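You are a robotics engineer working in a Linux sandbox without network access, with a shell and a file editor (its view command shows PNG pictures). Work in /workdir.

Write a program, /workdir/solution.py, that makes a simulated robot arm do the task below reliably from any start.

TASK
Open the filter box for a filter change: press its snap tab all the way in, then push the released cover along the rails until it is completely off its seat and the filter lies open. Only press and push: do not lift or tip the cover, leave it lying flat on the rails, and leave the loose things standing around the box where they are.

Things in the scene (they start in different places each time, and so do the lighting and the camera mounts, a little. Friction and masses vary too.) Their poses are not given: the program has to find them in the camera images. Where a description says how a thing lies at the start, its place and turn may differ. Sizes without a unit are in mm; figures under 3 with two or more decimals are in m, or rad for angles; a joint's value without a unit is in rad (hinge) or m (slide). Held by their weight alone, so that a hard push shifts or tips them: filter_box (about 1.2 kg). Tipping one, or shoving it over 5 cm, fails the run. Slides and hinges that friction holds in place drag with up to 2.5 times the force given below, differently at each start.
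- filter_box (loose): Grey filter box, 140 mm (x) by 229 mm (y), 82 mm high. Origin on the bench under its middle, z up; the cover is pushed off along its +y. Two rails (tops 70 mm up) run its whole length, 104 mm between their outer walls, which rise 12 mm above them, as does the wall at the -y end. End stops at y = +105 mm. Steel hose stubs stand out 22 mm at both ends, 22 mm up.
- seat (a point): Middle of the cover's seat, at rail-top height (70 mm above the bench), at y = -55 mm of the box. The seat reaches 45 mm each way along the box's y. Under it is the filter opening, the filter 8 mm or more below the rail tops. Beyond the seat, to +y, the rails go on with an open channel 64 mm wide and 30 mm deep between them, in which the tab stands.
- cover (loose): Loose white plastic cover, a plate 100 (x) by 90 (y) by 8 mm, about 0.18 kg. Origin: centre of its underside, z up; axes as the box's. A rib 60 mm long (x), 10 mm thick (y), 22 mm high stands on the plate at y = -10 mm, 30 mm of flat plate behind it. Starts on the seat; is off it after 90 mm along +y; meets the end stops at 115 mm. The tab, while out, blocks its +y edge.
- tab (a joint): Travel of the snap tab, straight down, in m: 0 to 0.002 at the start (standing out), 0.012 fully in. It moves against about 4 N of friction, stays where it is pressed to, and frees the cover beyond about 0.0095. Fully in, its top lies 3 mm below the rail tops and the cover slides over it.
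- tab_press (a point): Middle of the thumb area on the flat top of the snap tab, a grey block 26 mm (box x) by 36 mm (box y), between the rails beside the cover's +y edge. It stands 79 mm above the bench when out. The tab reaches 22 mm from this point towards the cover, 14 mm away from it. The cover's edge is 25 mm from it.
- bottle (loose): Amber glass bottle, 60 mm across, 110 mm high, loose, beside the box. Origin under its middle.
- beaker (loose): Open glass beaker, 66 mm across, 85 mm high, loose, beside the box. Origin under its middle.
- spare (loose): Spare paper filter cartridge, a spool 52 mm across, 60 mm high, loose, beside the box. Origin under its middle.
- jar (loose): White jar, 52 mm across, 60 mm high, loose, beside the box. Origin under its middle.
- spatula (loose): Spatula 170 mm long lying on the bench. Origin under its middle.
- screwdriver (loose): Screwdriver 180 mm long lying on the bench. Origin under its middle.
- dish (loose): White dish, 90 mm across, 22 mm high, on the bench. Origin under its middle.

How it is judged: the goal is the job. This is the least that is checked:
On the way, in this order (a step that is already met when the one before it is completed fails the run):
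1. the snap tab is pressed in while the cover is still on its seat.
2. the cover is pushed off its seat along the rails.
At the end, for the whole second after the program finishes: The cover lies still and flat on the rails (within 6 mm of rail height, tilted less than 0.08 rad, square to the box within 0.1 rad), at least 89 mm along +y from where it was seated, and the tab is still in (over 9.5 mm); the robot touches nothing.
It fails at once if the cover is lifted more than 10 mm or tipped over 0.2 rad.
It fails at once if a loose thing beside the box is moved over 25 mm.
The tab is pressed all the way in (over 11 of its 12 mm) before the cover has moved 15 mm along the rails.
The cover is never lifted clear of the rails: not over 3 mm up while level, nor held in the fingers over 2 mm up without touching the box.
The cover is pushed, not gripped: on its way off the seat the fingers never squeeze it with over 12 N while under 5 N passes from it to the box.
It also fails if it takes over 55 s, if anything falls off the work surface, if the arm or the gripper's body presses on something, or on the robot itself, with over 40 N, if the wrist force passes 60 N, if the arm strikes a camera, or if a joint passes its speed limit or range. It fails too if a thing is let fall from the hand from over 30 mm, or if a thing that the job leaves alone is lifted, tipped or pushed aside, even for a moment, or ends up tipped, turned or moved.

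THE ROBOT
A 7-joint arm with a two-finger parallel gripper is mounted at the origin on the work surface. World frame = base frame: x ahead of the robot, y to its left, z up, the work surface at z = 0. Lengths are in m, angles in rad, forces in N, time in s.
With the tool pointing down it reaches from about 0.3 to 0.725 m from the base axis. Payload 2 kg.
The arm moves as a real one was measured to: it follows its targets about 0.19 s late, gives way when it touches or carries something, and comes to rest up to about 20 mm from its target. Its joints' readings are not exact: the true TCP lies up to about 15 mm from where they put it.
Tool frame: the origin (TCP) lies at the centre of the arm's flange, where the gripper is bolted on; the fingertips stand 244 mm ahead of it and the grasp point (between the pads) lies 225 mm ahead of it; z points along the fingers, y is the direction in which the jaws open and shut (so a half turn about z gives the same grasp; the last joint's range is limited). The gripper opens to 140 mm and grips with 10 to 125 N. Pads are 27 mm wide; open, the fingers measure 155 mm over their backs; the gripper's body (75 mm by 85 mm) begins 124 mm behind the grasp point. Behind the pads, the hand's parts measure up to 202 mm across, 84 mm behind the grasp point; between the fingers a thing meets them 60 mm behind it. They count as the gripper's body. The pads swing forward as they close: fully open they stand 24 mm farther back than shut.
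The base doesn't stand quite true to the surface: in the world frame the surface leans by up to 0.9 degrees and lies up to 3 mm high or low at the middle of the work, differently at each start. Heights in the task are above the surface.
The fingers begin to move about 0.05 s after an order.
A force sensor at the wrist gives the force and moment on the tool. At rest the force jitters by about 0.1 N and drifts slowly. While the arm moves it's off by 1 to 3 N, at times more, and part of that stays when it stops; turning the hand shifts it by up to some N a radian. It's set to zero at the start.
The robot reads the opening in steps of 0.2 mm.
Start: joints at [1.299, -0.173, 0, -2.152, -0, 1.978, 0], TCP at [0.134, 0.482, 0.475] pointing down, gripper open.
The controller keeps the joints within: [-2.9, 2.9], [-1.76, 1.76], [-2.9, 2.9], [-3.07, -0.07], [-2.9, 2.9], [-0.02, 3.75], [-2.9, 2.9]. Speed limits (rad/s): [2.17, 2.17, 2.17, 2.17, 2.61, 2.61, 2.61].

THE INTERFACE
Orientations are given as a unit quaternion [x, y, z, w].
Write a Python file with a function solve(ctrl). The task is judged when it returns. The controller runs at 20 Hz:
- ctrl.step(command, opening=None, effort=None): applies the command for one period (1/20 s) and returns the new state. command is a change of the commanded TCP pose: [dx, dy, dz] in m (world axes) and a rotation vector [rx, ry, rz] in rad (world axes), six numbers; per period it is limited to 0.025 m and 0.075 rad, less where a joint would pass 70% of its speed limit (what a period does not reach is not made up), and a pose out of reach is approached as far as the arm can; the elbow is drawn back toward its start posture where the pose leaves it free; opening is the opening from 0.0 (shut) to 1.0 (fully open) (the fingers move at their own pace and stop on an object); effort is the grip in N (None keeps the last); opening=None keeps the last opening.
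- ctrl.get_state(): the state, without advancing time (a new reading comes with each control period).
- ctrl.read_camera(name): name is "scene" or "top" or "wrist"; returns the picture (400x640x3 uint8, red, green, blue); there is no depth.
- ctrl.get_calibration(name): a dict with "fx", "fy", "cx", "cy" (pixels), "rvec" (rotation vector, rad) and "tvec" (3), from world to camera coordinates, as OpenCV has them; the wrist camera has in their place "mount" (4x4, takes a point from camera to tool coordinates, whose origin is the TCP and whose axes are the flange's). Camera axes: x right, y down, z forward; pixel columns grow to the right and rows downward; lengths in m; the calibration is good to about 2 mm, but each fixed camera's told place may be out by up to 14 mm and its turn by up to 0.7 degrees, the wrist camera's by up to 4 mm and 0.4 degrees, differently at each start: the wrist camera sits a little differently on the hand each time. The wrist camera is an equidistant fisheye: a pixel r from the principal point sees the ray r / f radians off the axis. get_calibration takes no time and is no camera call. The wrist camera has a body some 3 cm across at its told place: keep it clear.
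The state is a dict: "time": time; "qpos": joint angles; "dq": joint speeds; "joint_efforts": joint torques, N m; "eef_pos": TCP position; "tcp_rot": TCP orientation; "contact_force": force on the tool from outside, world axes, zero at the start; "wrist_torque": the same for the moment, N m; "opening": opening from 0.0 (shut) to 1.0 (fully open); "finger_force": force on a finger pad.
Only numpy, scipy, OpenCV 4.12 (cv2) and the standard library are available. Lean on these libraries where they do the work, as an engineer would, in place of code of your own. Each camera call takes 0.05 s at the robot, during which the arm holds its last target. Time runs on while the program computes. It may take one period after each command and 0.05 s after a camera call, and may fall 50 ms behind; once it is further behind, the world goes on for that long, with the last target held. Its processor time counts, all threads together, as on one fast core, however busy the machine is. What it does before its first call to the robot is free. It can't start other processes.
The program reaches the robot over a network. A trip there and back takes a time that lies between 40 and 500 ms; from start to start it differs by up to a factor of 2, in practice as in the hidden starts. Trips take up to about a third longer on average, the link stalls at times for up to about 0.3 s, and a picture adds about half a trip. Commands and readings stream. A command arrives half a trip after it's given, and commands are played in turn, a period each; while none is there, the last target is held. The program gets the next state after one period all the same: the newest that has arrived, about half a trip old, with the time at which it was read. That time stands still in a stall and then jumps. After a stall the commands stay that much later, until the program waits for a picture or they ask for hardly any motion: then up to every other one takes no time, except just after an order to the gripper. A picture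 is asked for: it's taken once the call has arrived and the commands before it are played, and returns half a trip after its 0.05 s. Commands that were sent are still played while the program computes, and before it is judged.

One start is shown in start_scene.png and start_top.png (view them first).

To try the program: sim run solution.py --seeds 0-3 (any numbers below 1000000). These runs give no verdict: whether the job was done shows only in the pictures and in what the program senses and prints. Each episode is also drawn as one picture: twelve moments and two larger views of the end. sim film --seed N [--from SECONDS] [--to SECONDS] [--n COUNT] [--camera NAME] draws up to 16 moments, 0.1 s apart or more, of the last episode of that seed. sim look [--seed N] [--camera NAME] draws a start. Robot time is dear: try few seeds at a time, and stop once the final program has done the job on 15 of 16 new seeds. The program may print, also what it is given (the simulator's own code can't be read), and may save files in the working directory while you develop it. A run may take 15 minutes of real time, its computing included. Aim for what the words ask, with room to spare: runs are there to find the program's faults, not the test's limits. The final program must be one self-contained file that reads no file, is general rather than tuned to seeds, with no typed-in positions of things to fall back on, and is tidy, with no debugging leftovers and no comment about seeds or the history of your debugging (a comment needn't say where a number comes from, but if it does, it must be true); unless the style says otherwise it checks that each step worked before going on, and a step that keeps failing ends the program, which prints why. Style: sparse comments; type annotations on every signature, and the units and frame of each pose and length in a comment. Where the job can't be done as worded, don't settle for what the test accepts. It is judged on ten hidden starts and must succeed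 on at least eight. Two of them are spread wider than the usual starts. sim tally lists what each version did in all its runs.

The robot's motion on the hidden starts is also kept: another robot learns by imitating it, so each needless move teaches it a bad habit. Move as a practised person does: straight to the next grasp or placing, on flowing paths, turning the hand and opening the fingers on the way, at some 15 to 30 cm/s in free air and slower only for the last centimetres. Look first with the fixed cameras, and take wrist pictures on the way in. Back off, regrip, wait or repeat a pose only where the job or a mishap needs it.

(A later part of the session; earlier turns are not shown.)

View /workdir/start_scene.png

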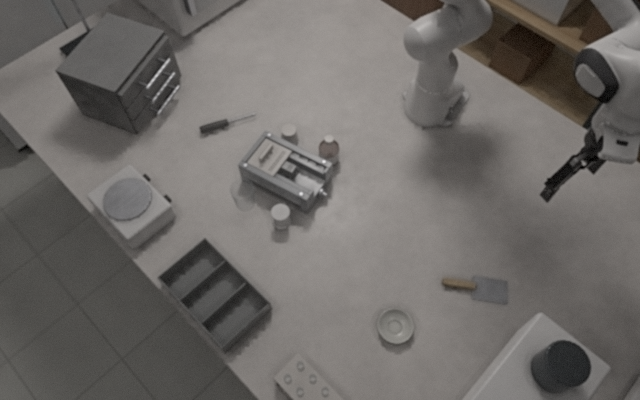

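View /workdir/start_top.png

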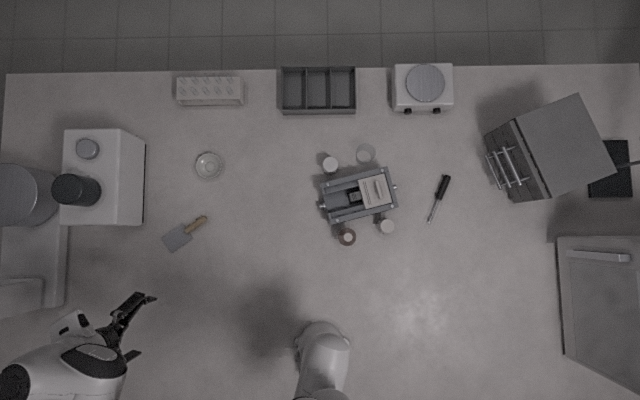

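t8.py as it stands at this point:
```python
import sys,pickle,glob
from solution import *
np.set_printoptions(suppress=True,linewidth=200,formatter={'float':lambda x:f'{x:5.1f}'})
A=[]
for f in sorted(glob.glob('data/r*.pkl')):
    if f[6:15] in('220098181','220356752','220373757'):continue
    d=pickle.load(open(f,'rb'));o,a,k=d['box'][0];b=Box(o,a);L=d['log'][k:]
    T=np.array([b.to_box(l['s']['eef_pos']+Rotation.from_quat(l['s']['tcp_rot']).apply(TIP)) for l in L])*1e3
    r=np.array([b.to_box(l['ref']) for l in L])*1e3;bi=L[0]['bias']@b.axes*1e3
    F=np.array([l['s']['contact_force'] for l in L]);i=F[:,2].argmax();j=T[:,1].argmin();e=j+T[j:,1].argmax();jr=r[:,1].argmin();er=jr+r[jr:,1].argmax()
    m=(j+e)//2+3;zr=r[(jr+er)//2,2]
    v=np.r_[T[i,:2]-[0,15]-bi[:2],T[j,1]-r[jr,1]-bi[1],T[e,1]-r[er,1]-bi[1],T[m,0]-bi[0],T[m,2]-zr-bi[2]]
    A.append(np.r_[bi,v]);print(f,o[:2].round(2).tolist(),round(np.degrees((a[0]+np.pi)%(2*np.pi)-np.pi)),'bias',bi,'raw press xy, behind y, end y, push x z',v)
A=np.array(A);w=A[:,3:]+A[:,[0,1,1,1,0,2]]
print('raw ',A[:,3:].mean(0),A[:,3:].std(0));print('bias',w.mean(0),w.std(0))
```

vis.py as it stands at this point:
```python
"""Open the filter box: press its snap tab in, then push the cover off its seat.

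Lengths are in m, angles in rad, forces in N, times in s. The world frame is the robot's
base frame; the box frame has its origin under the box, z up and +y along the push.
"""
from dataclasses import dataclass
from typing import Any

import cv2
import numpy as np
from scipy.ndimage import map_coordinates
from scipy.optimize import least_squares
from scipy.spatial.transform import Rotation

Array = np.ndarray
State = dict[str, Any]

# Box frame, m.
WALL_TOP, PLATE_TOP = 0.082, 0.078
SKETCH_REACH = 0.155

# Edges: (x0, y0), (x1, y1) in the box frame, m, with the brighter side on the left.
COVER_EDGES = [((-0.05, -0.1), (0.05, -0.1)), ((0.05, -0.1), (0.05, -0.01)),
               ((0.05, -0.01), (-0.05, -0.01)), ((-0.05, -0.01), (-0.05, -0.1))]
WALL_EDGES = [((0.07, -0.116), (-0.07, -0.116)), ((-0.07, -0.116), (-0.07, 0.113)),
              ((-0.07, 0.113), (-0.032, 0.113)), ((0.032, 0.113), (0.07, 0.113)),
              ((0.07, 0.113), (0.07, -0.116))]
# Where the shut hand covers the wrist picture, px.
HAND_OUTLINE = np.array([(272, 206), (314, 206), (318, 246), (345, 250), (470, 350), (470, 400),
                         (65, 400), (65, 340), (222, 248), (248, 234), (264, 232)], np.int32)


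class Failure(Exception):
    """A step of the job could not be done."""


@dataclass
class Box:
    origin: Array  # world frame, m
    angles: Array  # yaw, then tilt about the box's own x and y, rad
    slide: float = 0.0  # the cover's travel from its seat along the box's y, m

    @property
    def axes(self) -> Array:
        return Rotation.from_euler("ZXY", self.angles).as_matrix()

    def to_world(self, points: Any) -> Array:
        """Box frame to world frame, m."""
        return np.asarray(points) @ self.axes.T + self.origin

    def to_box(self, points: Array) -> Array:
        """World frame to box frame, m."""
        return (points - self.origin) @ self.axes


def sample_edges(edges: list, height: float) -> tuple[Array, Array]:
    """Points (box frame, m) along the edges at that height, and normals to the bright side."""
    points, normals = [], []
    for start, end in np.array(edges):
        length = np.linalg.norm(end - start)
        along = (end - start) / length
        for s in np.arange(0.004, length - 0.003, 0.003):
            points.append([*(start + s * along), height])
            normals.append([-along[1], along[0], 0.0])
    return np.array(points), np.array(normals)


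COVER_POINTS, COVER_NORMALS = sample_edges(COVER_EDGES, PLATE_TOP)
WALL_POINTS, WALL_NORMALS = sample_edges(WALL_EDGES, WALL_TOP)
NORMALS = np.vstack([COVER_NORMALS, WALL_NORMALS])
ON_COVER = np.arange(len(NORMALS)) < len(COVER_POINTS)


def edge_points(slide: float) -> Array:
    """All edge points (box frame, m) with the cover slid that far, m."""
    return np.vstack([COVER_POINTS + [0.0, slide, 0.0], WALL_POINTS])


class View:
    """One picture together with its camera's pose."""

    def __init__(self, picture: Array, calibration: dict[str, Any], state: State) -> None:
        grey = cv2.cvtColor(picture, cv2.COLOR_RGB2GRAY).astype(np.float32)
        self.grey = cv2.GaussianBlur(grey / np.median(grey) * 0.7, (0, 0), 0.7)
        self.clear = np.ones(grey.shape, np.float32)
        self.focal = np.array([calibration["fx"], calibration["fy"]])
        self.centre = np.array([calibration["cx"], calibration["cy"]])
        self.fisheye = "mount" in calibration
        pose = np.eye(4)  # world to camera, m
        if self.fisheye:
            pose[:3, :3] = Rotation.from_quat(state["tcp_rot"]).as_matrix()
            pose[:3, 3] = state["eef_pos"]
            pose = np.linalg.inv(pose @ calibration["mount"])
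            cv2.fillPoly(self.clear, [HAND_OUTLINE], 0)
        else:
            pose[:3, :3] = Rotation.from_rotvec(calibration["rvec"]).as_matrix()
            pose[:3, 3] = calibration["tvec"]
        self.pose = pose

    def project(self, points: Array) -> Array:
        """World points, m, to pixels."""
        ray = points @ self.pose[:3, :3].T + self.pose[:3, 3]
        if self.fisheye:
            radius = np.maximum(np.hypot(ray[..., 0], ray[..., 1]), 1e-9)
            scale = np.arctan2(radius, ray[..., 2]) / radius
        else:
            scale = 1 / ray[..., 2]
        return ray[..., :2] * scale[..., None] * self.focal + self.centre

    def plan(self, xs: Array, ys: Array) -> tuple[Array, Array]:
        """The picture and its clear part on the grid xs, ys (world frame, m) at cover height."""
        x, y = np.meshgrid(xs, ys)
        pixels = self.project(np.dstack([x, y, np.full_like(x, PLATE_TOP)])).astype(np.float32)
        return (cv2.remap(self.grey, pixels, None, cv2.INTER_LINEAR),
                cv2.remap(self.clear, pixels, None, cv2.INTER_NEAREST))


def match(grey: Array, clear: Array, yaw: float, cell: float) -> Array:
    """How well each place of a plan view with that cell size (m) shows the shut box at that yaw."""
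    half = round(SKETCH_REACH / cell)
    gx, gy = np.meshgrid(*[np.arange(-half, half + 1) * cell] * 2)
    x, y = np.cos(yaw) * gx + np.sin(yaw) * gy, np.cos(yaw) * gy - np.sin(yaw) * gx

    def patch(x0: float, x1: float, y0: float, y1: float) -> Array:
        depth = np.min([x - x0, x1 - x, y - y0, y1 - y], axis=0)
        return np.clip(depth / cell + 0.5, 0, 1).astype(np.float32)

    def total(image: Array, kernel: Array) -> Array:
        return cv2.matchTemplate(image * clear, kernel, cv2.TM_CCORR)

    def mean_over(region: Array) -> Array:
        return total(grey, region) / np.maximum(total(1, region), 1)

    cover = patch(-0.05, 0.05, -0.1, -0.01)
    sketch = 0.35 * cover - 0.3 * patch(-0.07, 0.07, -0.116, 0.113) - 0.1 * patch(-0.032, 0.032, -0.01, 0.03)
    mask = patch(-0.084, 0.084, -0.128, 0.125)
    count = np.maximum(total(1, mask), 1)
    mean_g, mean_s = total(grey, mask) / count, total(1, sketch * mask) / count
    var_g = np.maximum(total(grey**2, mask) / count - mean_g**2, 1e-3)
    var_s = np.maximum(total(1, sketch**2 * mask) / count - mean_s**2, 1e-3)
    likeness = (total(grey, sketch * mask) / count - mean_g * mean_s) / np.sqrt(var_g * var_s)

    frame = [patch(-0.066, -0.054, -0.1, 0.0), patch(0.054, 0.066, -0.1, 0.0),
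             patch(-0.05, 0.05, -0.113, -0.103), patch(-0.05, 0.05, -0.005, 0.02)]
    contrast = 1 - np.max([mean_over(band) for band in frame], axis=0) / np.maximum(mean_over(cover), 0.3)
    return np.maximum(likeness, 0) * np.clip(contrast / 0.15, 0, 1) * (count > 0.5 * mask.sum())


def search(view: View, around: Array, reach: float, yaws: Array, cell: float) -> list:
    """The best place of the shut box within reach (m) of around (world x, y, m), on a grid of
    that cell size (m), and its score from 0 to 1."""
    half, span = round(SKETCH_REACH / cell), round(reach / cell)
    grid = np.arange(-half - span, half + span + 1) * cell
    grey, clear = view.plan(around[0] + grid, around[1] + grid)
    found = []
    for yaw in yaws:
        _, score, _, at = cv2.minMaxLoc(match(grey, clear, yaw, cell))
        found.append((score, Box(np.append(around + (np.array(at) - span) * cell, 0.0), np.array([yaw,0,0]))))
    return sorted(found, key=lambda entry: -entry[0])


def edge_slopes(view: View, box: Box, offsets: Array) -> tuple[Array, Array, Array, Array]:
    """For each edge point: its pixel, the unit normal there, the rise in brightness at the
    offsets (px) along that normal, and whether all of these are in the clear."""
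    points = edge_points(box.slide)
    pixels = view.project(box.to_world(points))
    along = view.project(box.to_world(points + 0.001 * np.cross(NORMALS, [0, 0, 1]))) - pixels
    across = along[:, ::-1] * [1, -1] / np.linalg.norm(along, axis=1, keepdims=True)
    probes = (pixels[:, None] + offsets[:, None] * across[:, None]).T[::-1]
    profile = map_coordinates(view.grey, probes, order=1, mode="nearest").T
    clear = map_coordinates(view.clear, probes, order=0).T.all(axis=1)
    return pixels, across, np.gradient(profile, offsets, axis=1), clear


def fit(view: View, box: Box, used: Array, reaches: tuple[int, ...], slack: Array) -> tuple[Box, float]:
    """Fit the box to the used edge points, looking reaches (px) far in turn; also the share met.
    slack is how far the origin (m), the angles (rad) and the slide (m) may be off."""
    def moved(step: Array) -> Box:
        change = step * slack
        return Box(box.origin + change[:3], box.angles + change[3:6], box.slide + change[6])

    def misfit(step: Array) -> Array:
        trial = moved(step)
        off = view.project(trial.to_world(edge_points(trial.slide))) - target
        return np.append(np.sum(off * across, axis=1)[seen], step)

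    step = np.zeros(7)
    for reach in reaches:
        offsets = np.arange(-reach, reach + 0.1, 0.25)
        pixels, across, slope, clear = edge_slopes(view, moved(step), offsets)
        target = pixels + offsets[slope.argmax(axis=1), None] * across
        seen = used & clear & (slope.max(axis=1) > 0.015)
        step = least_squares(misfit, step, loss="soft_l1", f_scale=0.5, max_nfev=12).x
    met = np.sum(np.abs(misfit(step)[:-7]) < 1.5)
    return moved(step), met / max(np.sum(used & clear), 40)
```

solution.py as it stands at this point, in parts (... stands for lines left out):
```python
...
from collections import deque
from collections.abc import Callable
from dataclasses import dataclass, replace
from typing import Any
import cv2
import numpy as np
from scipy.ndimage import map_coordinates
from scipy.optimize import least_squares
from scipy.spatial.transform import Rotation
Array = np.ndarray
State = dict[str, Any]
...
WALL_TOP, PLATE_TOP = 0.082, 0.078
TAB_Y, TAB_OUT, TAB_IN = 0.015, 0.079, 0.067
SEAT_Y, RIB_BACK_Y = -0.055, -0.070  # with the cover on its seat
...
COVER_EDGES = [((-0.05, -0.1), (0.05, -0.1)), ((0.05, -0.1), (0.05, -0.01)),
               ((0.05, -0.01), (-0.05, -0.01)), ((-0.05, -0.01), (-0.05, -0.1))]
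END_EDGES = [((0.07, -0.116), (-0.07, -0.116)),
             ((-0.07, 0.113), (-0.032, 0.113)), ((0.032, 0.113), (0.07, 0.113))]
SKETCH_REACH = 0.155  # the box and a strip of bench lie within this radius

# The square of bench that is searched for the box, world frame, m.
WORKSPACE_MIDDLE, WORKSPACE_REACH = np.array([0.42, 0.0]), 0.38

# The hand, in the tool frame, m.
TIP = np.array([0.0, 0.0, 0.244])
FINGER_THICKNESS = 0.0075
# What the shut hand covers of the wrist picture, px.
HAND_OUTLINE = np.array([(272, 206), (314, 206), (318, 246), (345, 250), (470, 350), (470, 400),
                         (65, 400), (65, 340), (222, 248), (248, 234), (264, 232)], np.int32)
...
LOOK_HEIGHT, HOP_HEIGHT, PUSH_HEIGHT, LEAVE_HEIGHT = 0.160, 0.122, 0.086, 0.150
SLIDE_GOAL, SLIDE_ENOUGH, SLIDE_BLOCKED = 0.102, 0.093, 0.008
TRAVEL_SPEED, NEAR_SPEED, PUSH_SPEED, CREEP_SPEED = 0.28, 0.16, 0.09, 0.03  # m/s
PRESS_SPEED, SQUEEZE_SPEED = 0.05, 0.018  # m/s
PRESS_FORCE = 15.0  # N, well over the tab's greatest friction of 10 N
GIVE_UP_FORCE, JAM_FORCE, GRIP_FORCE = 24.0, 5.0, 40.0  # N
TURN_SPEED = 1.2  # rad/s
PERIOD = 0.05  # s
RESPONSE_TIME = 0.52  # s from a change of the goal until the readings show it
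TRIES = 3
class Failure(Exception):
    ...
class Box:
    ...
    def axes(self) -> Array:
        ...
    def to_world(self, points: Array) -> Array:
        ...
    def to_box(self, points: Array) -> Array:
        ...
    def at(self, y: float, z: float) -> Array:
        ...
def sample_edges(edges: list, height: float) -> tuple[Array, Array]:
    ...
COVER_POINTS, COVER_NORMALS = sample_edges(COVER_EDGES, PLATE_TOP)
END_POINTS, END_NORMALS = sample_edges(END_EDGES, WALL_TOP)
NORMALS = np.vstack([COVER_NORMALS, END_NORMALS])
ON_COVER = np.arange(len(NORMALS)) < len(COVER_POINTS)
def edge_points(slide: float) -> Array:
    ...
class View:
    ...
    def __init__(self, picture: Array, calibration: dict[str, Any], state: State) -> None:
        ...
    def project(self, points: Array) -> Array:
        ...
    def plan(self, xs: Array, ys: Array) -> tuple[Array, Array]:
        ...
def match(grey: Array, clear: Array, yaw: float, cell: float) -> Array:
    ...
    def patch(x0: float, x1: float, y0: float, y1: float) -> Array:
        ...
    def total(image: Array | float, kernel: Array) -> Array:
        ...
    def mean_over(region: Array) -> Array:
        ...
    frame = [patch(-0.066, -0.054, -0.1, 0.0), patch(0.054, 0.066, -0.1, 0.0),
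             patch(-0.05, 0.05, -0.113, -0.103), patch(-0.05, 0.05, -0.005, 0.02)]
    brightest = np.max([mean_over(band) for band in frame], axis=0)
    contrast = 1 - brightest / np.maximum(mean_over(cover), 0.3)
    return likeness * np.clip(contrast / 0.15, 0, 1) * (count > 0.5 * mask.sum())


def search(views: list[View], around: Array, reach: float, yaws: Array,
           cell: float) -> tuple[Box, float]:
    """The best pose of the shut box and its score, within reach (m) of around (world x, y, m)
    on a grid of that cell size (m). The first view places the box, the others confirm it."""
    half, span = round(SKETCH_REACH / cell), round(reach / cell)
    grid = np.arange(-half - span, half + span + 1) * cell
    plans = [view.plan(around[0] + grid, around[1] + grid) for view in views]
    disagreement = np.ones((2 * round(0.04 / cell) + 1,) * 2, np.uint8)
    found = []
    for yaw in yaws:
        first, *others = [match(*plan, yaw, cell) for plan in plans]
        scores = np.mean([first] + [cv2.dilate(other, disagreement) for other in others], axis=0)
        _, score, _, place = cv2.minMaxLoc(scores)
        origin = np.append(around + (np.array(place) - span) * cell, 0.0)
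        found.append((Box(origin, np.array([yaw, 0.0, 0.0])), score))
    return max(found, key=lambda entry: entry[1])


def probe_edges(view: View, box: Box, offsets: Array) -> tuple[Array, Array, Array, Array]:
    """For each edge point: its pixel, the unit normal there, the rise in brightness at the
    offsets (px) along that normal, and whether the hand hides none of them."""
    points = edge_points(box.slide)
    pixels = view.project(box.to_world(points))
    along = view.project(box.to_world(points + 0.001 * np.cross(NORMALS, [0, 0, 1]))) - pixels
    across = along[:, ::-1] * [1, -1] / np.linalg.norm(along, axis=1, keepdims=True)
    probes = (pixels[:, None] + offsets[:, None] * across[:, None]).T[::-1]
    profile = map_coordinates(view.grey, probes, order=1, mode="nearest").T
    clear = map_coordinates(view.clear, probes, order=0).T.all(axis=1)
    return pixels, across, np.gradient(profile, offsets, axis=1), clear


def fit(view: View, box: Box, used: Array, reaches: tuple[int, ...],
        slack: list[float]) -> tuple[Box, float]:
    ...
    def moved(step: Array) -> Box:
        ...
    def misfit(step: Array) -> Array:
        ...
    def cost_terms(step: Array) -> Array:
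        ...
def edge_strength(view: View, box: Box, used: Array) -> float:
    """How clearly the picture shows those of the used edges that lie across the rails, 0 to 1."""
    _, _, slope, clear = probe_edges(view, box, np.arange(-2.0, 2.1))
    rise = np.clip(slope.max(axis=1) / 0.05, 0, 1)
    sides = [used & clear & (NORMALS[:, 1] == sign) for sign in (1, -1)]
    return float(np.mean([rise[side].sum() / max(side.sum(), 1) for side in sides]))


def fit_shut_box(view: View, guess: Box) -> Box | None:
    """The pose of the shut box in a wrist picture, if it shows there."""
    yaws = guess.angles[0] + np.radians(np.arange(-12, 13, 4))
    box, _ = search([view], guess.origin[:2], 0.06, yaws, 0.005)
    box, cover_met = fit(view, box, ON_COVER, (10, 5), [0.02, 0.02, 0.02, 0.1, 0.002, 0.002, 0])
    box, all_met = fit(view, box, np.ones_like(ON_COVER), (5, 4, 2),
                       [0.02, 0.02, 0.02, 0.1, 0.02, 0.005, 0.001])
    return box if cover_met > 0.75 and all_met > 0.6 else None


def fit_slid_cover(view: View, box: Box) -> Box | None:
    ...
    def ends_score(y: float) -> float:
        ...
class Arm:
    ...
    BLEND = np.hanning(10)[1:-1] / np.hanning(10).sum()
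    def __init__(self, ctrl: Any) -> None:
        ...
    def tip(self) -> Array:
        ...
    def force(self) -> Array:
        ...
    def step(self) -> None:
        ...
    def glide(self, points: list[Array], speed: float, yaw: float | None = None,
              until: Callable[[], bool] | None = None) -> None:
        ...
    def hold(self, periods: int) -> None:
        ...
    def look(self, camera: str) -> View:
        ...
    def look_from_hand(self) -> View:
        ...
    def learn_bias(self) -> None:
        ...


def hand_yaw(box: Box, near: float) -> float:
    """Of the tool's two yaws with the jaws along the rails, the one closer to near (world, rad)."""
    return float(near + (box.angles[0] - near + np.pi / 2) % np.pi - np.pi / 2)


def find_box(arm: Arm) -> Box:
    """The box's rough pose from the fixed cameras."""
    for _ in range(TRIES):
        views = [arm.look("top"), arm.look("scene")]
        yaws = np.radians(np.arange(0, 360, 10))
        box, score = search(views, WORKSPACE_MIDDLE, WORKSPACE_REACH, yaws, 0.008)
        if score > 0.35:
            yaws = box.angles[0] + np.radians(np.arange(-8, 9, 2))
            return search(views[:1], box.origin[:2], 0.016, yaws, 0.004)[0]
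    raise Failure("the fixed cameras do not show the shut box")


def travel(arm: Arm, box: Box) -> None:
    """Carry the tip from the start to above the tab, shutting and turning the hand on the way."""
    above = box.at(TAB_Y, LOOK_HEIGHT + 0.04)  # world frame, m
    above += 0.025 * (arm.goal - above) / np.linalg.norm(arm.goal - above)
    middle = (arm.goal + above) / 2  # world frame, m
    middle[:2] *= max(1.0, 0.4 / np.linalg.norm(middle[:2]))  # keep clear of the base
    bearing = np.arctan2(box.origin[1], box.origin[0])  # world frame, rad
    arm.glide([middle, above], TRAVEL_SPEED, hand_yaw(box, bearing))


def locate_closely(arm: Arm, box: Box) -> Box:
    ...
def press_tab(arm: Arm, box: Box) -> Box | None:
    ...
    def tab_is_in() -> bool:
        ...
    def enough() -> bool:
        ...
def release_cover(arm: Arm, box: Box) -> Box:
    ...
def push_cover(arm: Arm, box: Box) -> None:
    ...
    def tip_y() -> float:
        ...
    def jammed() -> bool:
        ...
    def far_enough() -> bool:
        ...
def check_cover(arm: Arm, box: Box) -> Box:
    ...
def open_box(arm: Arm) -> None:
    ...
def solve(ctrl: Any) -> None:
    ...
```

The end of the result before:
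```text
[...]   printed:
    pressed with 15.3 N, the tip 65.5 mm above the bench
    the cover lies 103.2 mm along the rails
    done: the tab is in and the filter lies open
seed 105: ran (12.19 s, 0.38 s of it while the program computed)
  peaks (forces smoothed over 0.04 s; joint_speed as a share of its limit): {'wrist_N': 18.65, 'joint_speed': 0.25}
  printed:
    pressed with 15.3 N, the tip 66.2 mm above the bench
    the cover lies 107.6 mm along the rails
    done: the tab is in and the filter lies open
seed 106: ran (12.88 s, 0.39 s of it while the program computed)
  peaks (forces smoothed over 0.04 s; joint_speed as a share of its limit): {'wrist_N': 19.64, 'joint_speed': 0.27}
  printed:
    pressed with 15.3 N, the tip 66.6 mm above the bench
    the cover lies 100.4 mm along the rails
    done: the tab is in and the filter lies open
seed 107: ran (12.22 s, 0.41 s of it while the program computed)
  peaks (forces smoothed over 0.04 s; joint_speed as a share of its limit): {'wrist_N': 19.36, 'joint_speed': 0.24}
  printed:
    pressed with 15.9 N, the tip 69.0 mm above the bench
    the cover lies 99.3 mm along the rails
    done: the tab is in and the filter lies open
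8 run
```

```bash
cd /workdir; cp $(ls -t pics/film_*_101.png | head -1) z.png; cat > probe3.py <<'E'
import pickle
def solve(ctrl):
    d={}
    for n in ('top','scene'):
        d[n]=ctrl.read_camera(n); d['c_'+n]=ctrl.get_calibration(n)
    pickle.dump(d,open('/workdir/data/s101.pkl','wb'))
E
sim run probe3.py --seeds 101 | head -1
```

View /workdir/z.png

```text
seed 101: ran (1.66 s)
```

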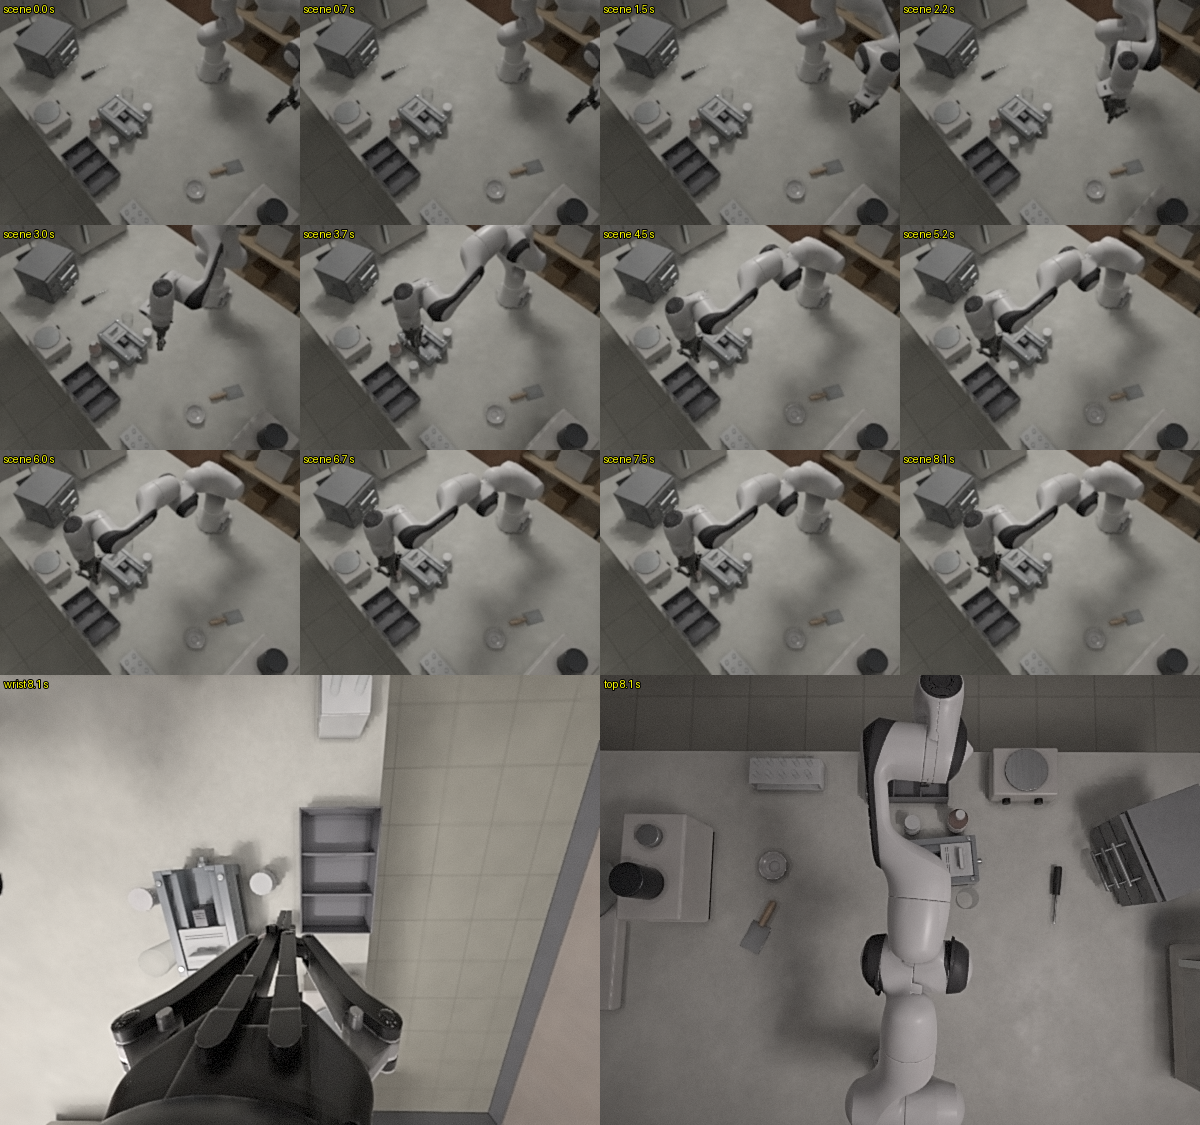

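```bash
cd /workdir; cat > t9.py <<'E'
import pickle
from solution import *
d=pickle.load(open('data/s101.pkl','rb'));V=[View(d[n],d['c_'+n],None) for n in('top','scene')]
Y=np.radians(np.arange(0,360,10))
for vs in(V,V[:1],V[1:]):
    print(search(vs,WORKSPACE_MIDDLE,.38,Y,.008),search(vs,np.array([.54,-.06]),.08,Y[:4],.008))
g=np.arange(-.25,.25,.0008)
cv2.imwrite('z.png',np.hstack([v.plan(.62+g,-.06+g)[0]*230 for v in V]))
E
python3 t9.py
```

View /workdir/z.png

```text
(Box(origin=array([ 0.772, -0.056,  0.   ]), angles=array([4.53785606, 0.        , 0.        ]), slide=0.0), 0.6191736459732056) (Box(origin=array([ 0.596, -0.092,  0.   ]), angles=array([0., 0., 0.]), slide=0.0), 0.374362587928772)
(Box(origin=array([ 0.772, -0.056,  0.   ]), angles=array([4.71238898, 0.        , 0.        ]), slide=0.0), 0.653789222240448) (Box(origin=array([ 0.58, -0.1 ,  0.  ]), angles=array([0.17453293, 0.        , 0.        ]), slide=0.0), 0.621484637260437)
(Box(origin=array([ 0.804, -0.032,  0.   ]), angles=array([4.53785606, 0.        , 0.        ]), slide=0.0), 0.6053680777549744) (Box(origin=array([ 0.612, -0.092,  0.   ]), angles=array([0., 0., 0.]), slide=0.0), 0.145248681306839)
[ WARN:0@0.655] global loadsave.cpp:1063 imwrite_ Unsupported depth image for selected encoder is fallbacked to CV_8U.
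```

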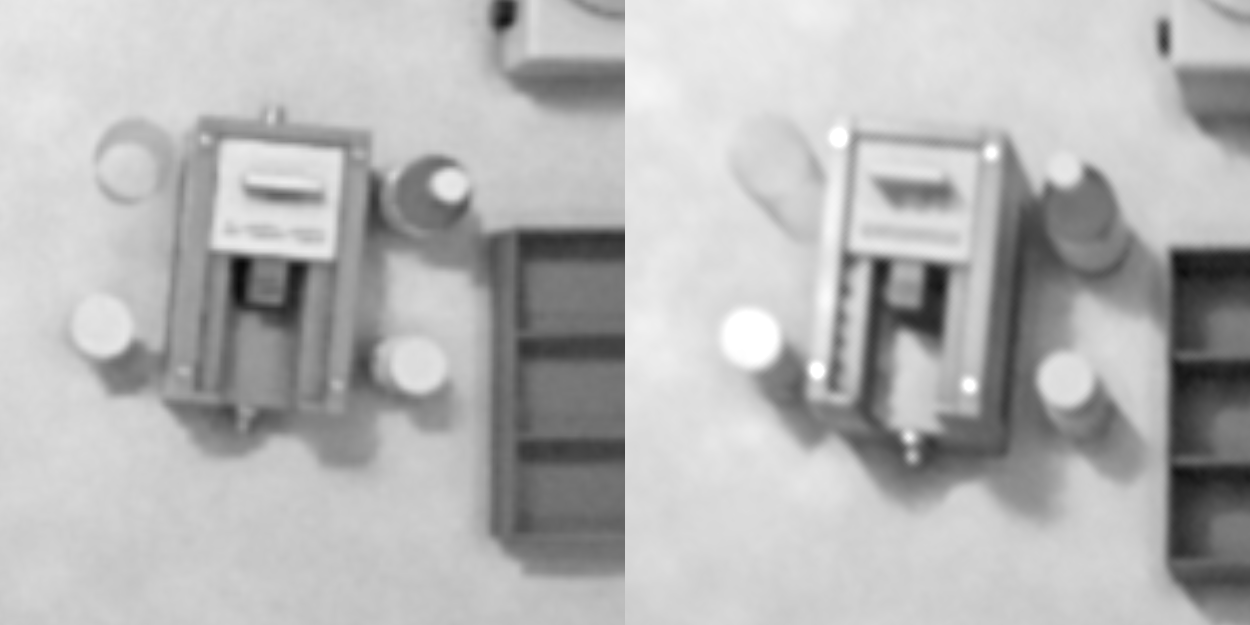

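```bash
cd /workdir; mkdir -p data/L; for s in $(seq 300 379); do f=$(sim look --seed $s --camera top | sed 's/picture: //'); mv $f data/L/top_$s.png; done; cat > t10.py <<'E'
import pickle,glob,time
from solution import *
np.set_printoptions(suppress=True,precision=2,linewidth=220)
c0=pickle.load(open('data/h0.pkl','rb'))['c_top']
V=[];d=pickle.load(open('data/s101.pkl','rb'));V+=[('101'+n,d[n],d['c_'+n]) for n in('top','scene')]
for f in sorted(glob.glob('data/r*.pkl')):
    d=pickle.load(open(f,'rb'));V+=[(f[-8:-4]+p[0],p[1],d['cal'][p[0]]) for p in d['pics'][:2]]
for f in [f'data/top_{i}.png' for i in [*range(3,19),*range(34,66)]]+sorted(glob.glob('data/L/*')):V.append((f[5:-4],cv2.imread(f)[...,::-1].copy(),c0))
def sharp(v,b):
    _,_,sl,cl=probe_edges(v,b,np.arange(-1,1.1,.5));r=sl[:,2]
    return [np.percentile(r[ON_COVER&(NORMALS@n>.5)],30) for n in([1,0,0],[-1,0,0],[0,1,0],[0,-1,0])]
T=[];R=[]
for name,im,c in V:
    v=View(im,c,None);cell=.008;half,span=round(SKETCH_REACH/cell),round(.38/cell);grid=np.arange(-half-span,half+span+1)*cell
    pl=v.plan(.42+grid,grid);F=[]
    for y in np.radians(np.arange(0,360,10)):
        _,s,_,p=cv2.minMaxLoc(match(*pl,y,cell));F.append((s,Box(np.append(np.array([.42,0])+(np.array(p)-span)*cell,0),np.array([y,0,0]))))
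    F.sort(key=lambda e:-e[0]);C=[]
    for s,b in F[:14]:
        b,m=fit(v,b,ON_COVER,(4,2),[.01,.01,0,.1,0,0,0]);C.append((s,min(sharp(v,b)),b))
    s,e,b=max(C,key=lambda c:c[0]*min(c[1],.04))
    cc=b.at(SEAT_Y,0);O=[c for c in C if np.linalg.norm(c[2].at(SEAT_Y,0)-cc)>.04];O2=[c for c in C if np.linalg.norm(c[2].at(SEAT_Y,0)-cc)<=.04 and np.cos(c[2].angles[0]-b.angles[0])<.9]
    R.append((s,e,max([c[1] for c in O],default=0),max([c[0] for c in O],default=0),max([c[0]*min(c[1],.04)/.04 for c in O2],default=0),*b.origin[:2],np.degrees((b.angles[0]+np.pi)%(2*np.pi)-np.pi)))
    if 'scene' in name or name[:3]=='101':print(name,np.array(R[-1])*[1,100,100,1,1,1,1,1])
    if 'scene' in name:R.pop();continue
    c=v.project(b.to_world(np.array([0,0,.08]))).astype(int);g=cv2.getRectSubPix(im[...,::-1].copy(),(110,110),tuple(map(float,c)))
    for p in v.project(b.to_world(edge_points(0)[::3])):
        q=(p-c+54.5).round().astype(int).clip(0,109);g[q[1],q[0]]=(0,0,255)
    T.append(g)
R=np.array(R)*[1,100,100,1,1,1,1,1];print(len(R),'ncc, edge, false edge, false ncc, wrong yaw, x,y,yaw');print(np.percentile(R,[0,5,50,95,100],axis=0));print('min yaw margin',(R[:,0]-R[:,4]).min())
T+=[T[0]*0]*(-len(T)%16);cv2.imwrite('z.png',np.vstack([np.hstack(T[i:i+16]) for i in range(0,len(T),16)]))
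E
python3 t10.py
```

View /workdir/z.png

```text
101top [ 0.63 13.09  2.48  0.65  0.    0.59 -0.1   4.96]
101scene [  0.38   0.69  -0.16   0.35   0.06   0.74  -0.07 164.66]
8181scene [  0.65   9.28   0.     0.    -0.06   0.57  -0.09 -27.91]
8084scene [ 0.66  8.69  0.    0.   -0.08  0.58  0.09 26.05]
8250scene [  0.63   8.98   0.32   0.49   0.     0.57  -0.02 -23.36]
8702scene [ 0.73 10.52  0.    0.    0.14  0.6  -0.08  4.86]
9039scene [  0.72   9.08   0.     0.     0.     0.58  -0.06 -23.38]
4164scene [  0.7    9.91   0.     0.     0.04   0.45   0.14 -15.68]
4500scene [  0.63  11.3    0.     0.     0.11   0.51   0.04 -11.5 ]
4501scene [ 0.64  6.96  0.    0.   -0.02  0.46  0.05 -6.9 ]
5462scene [ 0.6   7.25 -0.01  0.2  -0.04  0.55  0.2  16.18]
6752scene [ 0.61  8.54  0.    0.   -0.06  0.5   0.03 16.33]
3757scene [  0.65   8.87   0.     0.     0.08   0.51  -0.07 -20.26]
4113scene [  0.65   8.87   0.     0.     0.08   0.51  -0.07 -20.26]
6611scene [  0.6    8.77  -0.17   0.14  -0.04   0.46   0.2  -18.91]
6617scene [  0.61  10.35   0.     0.    -0.11   0.61   0.17 -13.61]
6960scene [ 0.69  7.99  0.    0.   -0.04  0.5   0.07 20.51]
8039scene [  0.5   10.73   0.41   0.34   0.     0.47  -0.01 -27.22]
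145 ncc, edge, false edge, false ncc, wrong yaw, x,y,yaw
[[  0.53   7.53  -1.75   0.    -0.25   0.4   -0.18 -29.78]
 [  0.58   9.49  -0.44   0.    -0.15   0.44  -0.12 -27.06]
 [  0.69  13.71   0.     0.    -0.05   0.51   0.04  -4.88]
 [  0.78  17.23   0.33   0.45   0.49   0.6    0.2   25.4 ]
 [  0.84  18.16   2.48   0.65   0.57   0.62   0.26 154.47]]
min yaw margin 0.020911335945129395
```

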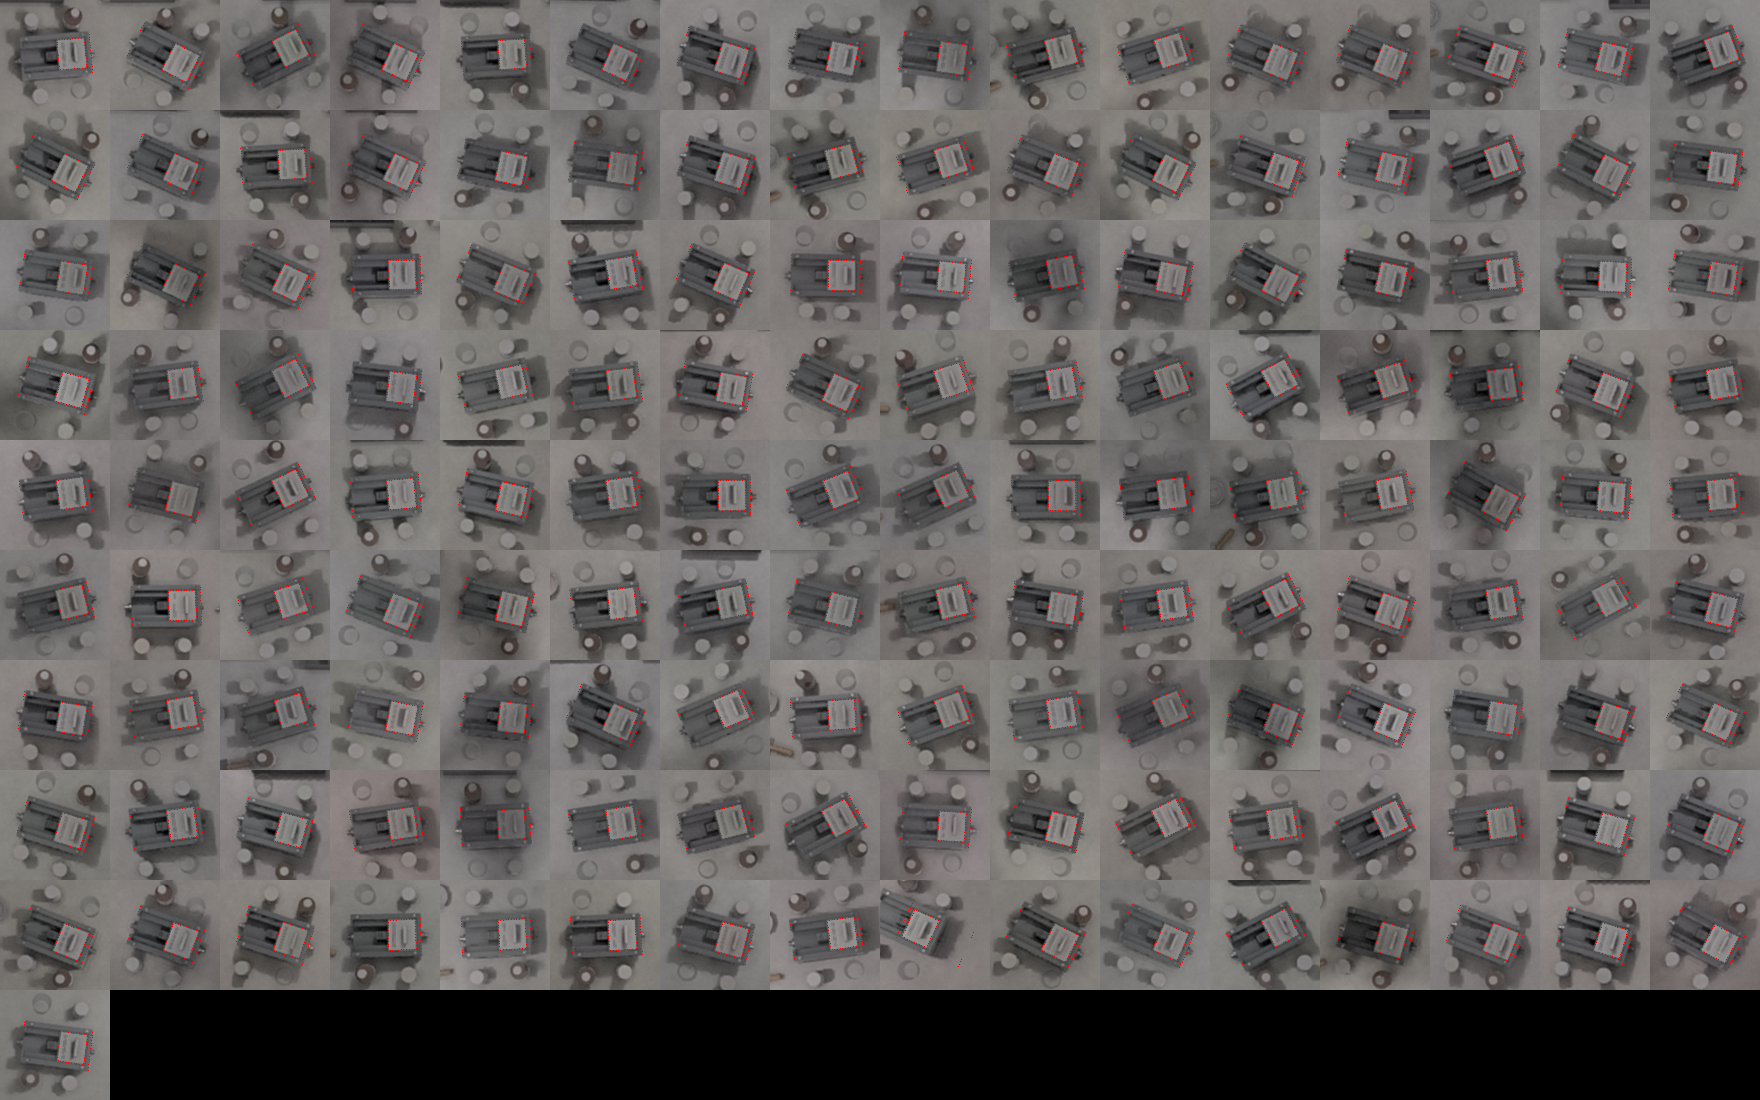

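```bash
cd /workdir; cat > t11.py <<'E'
exec(open('t10.py').read().split('T=[];R=[]')[0])
import solution as S
SP,SN=sample_edges([((-.07,-.01),(-.07,.113)),((.07,.113),(.07,-.01))],WALL_TOP)
def samp(v,P): return map_coordinates(v.grey,v.project(P).T[::-1],order=1,mode='nearest').T
def reg(v,b,x0,x1,y0,y1):
    x,y=np.meshgrid(np.arange(x0,x1+1e-6,.002),np.arange(y0,y1+1e-6,.002));return samp(v,b.to_world(np.dstack([x,y,x*0+.078])))
Z=[]
for name,im,c in V:
    if name=='101scene':continue
    v=View(im,c,None);cell=.008;half,span=round(SKETCH_REACH/cell),round(.38/cell);grid=np.arange(-half-span,half+span+1)*cell
    pl=v.plan(.42+grid,grid);F=[]
    for y in np.radians(np.arange(-40,41,10)):
        _,s,_,p=cv2.minMaxLoc(match(*pl,y,cell));F.append((s,Box(np.append(np.array([.42,0])+(np.array(p)-span)*cell,0),np.array([y,0,0]))))
    C=[(s,fit(v,b,ON_COVER,(4,2),[.01,.01,0,.1,0,0,0])[0]) for s,b in F];b0=max(C,key=lambda c:c[0]*min(min(sharp(v,c[1])),.04))[1]
    row=[]
    for k in range(4):
        b=Box(np.zeros(3),b0.angles+[k*np.pi/2,0,0]);b=replace(b,origin=b0.at(SEAT_Y,0)-b.at(SEAT_Y,0))
        ncc=search([v],b.origin[:2],.004,[b.angles[0]],.004)[1]
        cov=np.median(reg(v,b,-.04,.04,-.09,-.02));wall=np.median(np.r_[reg(v,b,-.064,-.058,-.09,-.02),reg(v,b,.058,.064,-.09,-.02)])
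        pocket=np.percentile(reg(v,b,-.03,.03,-.004,.034),15)/wall
        fw=np.r_[reg(v,b,-.064,-.058,.0,.105),reg(v,b,.058,.064,.0,.105)].mean(1);dev=np.mean(np.abs(fw/wall-1))
        prof=reg(v,b,-.06,.06,.0,.1);stripes=np.abs(np.diff(np.median(prof,0))).sum()/wall
        _,_,sl,_=probe_edges(v,b,np.arange(-1,1.1,.5));ends=np.clip(sl.max(1)/.04,0,1);e=[ends[~ON_COVER&(NORMALS[:,1]==s)].mean() for s in(-1,1)]
        row.append([ncc,pocket,dev,stripes,e[0],e[1],min(sharp(v,b))])
    Z.append(row)
Z=np.array(Z);np.save('data/Z.npy',Z);top=np.array(['scene' not in n for n,_,_ in V if n!='101scene']);np.save('data/top.npy',top)
for i,n in enumerate('ncc pocket dev stripes rear front sharp'.split()):
    print(n,'true',np.percentile(Z[top,0,i],[0,5,50,95,100]),'180',np.percentile(Z[top,2,i],[0,5,50,95,100]),'90',np.percentile(Z[top][:,[1,3],i],[0,5,50,95,100]),'scene true',np.percentile(Z[~top,0,i],[0,100]))
E
python3 t11.py
```

```text
ncc true [0.49 0.58 0.68 0.81 0.85] 180 [0.   0.   0.18 0.51 0.6 ] 90 [0.   0.06 0.25 0.47 0.55] scene true [0.49 0.71]
pocket true [0.14 0.19 0.35 0.61 0.7 ] 180 [0.52 0.62 0.91 1.03 1.1 ] 90 [0.52 0.66 0.98 1.17 1.27] scene true [0.19 0.56]
dev true [0.02 0.02 0.05 0.11 0.17] 180 [0.15 0.19 0.36 0.61 0.81] 90 [0.13 0.2  0.42 0.64 0.82] scene true [0.02 0.16]
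stripes true [1.15 1.29 2.03 2.82 3.1 ] 180 [0.11 0.13 0.24 0.61 0.88] 90 [0.33 0.52 1.01 1.65 2.7 ] scene true [1.43 3.57]
rear true [0.   0.04 0.66 0.97 1.  ] 180 [0.16 0.21 0.32 0.43 0.48] 90 [0.14 0.25 0.49 0.78 0.91] scene true [0.26 1.  ]
front true [0.01 0.24 1.   1.   1.  ] 180 [0.01 0.03 0.09 0.15 0.3 ] 90 [0.   0.03 0.12 0.51 0.86] scene true [0.   0.84]
sharp true [0.08 0.09 0.14 0.17 0.18] 180 [0.08 0.09 0.14 0.17 0.18] 90 [-0.06 -0.04 -0.01  0.02  0.03] scene true [0.07 0.11]
```

```bash
cd /workdir; python3 - <<'E'
s=open('solution.py').read()
def rep(a,b):
    global s
    assert s.count(a)==1,a
    s=s.replace(a,b)
a=s.index('def search(');b=s.index('def probe_edges')
s=s[:a]+'''def search(view: View, around: Array, reach: float, yaws: Array,
           cell: float) -> list[tuple[Box, float]]:
    """For each yaw (world, rad) the shut box's best place and its score, best first, within
    reach (m) of around (world x, y, m) on a grid of that cell size (m)."""
    half, span = round(SKETCH_REACH / cell), round(reach / cell)
    grid = np.arange(-half - span, half + span + 1) * cell
    grey, clear = view.plan(around[0] + grid, around[1] + grid)
    found = []
    for yaw in yaws:
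        _, score, _, place = cv2.minMaxLoc(match(grey, clear, yaw, cell))
        origin = np.append(around + (np.array(place) - span) * cell, 0.0)
        found.append((Box(origin, np.array([yaw, 0.0, 0.0])), score))
    return sorted(found, key=lambda entry: -entry[1])


'''+s[b:]
rep("search([view], guess.origin[:2], 0.06, yaws, 0.005)","search(view, guess.origin[:2], 0.06, yaws, 0.005)[0]")
rep('''def fit_shut_box(''','''def credibility(view: View, box: Box) -> float:
    """From 0 to 1: the cover has four sharp edges and the rails show as stripes ahead of it.
    This tells the box from patches of light and shadow, and its front from its back."""
    _, _, slope, _ = probe_edges(view, box, np.array([-0.5, 0.0, 0.5]))
    sides = [ON_COVER & (NORMALS[:, axis] == sign) for axis in (0, 1) for sign in (1, -1)]
    sharpness = min(np.percentile(slope[side, 1], 30) for side in sides)
    x, y = np.meshgrid(np.linspace(-0.06, 0.06, 61), np.linspace(0.0, 0.1, 26))  # box frame, m
    pixels = view.project(box.to_world(np.dstack([x, y, np.full_like(x, PLATE_TOP)])))
    profile = np.median(map_coordinates(view.grey, pixels.T[::-1], order=1, mode="nearest"), axis=1)
    stripes = np.abs(np.diff(profile)).sum() / max(profile.mean(), 0.1)
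    return float(np.clip(sharpness / 0.07, 0, 1) * min(stripes / 1.5, 1))


def spot_box(view: View) -> tuple[Box, float]:
    """The likeliest pose of the shut box in a fixed camera's picture, and its score."""
    yaws = np.radians(np.arange(0, 360, 10))
    judged = []
    for box, score in search(view, WORKSPACE_MIDDLE, WORKSPACE_REACH, yaws, 0.008)[:14]:
        box, _ = fit(view, box, ON_COVER, (4, 2), [0.01, 0.01, 0, 0.1, 0, 0, 0])
        judged.append((box, score * credibility(view, box)))
    return max(judged, key=lambda entry: entry[1])


def fit_shut_box(''')
a=s.index('def find_box');b=s.index('def travel')
s=s[:a]+'''def find_box(arm: Arm) -> Box:
    """The box's rough pose from the first fixed camera that shows it clearly."""
    for camera in ("top", "scene") * 2:
        box, score = spot_box(arm.look(camera))
        if score > 0.3:
            return box
        print(f"the {camera} picture does not show the box clearly")
    raise Failure("the fixed cameras do not show the shut box")


'''+s[b:]
rep("np.array([0.42, 0.0]), 0.38","np.array([0.36, 0.0]), 0.38")
open('solution.py','w').write(s)
E
cat > t12.py <<'E'
exec(open('t10.py').read().split('T=[];R=[]')[0])
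import solution as S
for mid in (.36,.42):
  S.WORKSPACE_MIDDLE=np.array([mid,0]);R=[]
  for name,im,c in V:
    v=View(im,c,None);t=time.process_time();b,s=spot_box(v);t=time.process_time()-t
    J=[]
    for bb,ss in search(v,S.WORKSPACE_MIDDLE,.38,np.radians(np.arange(0,360,10)),.008):
        bb,_=fit(v,bb,ON_COVER,(4,2),[.01,.01,0,.1,0,0,0])
        if np.linalg.norm(bb.origin-b.origin)>.03:J.append(ss*credibility(v,bb))
    r=[s,max(J),s-max(J),*b.origin[:2],np.degrees((b.angles[0]+np.pi)%(2*np.pi)-np.pi),t]
    if name[:3]=='101':print(name,np.array(r))
    if name!='101scene':R.append(r)
  print(len(R),'score false margin x y yaw t\n',np.percentile(R,[0,5,50,95,100],axis=0))
for f in sorted(glob.glob('data/r*.pkl')):
    d=pickle.load(open(f,'rb'));W=[View(p[1],d['cal'][p[0]],p[2]) for p in d['pics']];g=spot_box(W[0])[0];b=fit_shut_box(W[2],g)
    print((b.origin-g.origin)*1e3,round(np.degrees(b.angles[0]-g.angles[0]),1),end=' | ')
E
python3 t12.py
```

```text
101top [ 0.64  0.12  0.52  0.59 -0.1   5.04  0.21]
101scene [ 0.03  0.02  0.    0.69 -0.03 78.33  0.22]
161 score false margin x y yaw t
 [[  0.52   0.     0.4    0.4   -0.18 -29.77   0.2 ]
 [  0.57   0.     0.48   0.44  -0.12 -27.2    0.21]
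 [  0.68   0.02   0.65   0.51   0.04  -7.24   0.21]
 [  0.78   0.15   0.76   0.6    0.21  25.04   0.22]
 [  0.82   0.18   0.82   0.62   0.26  27.08   0.23]]
101top [ 0.63  0.15  0.49  0.59 -0.1   4.96  0.21]
101scene [  0.04   0.03   0.     0.74  -0.07 164.66   0.21]
161 score false margin x y yaw t
 [[  0.5    0.     0.38   0.4   -0.18 -29.78   0.2 ]
 [  0.57   0.     0.48   0.44  -0.12 -27.22   0.21]
 [  0.68   0.02   0.64   0.51   0.04  -7.32   0.21]
 [  0.77   0.15   0.76   0.6    0.21  25.02   0.22]
 [  0.83   0.19   0.83   0.62   0.26  27.14   0.23]]
[ 2.27 -9.27 10.12] -0.7 | [ 25.46 -27.03   7.14] -1.4 | [ 19.56 -10.5    8.9 ] -0.5 | [ 6.46 -0.87  9.26] -1.1 | [ -2.37 -10.91   5.12] -1.2 | [12.55 -2.68  9.06] -1.6 | [ 7.38 -4.7   5.02] -0.5 | [13.26 -0.87 11.1 ] -1.1 | [10.05  2.85  8.16] -1.2 | [ -5.76 -12.61   6.85] -0.7 | [  9.61 -14.67   5.26] -0.4 | [  9.66 -14.7    5.18] -0.5 | [  7.34 -12.87   8.07] -1.2 | [ -2.83 -11.29  10.24] -1.0 | [ 14.58 -18.34   7.86] -1.8 | [26.57 -5.29  1.88] -1.4 |
```

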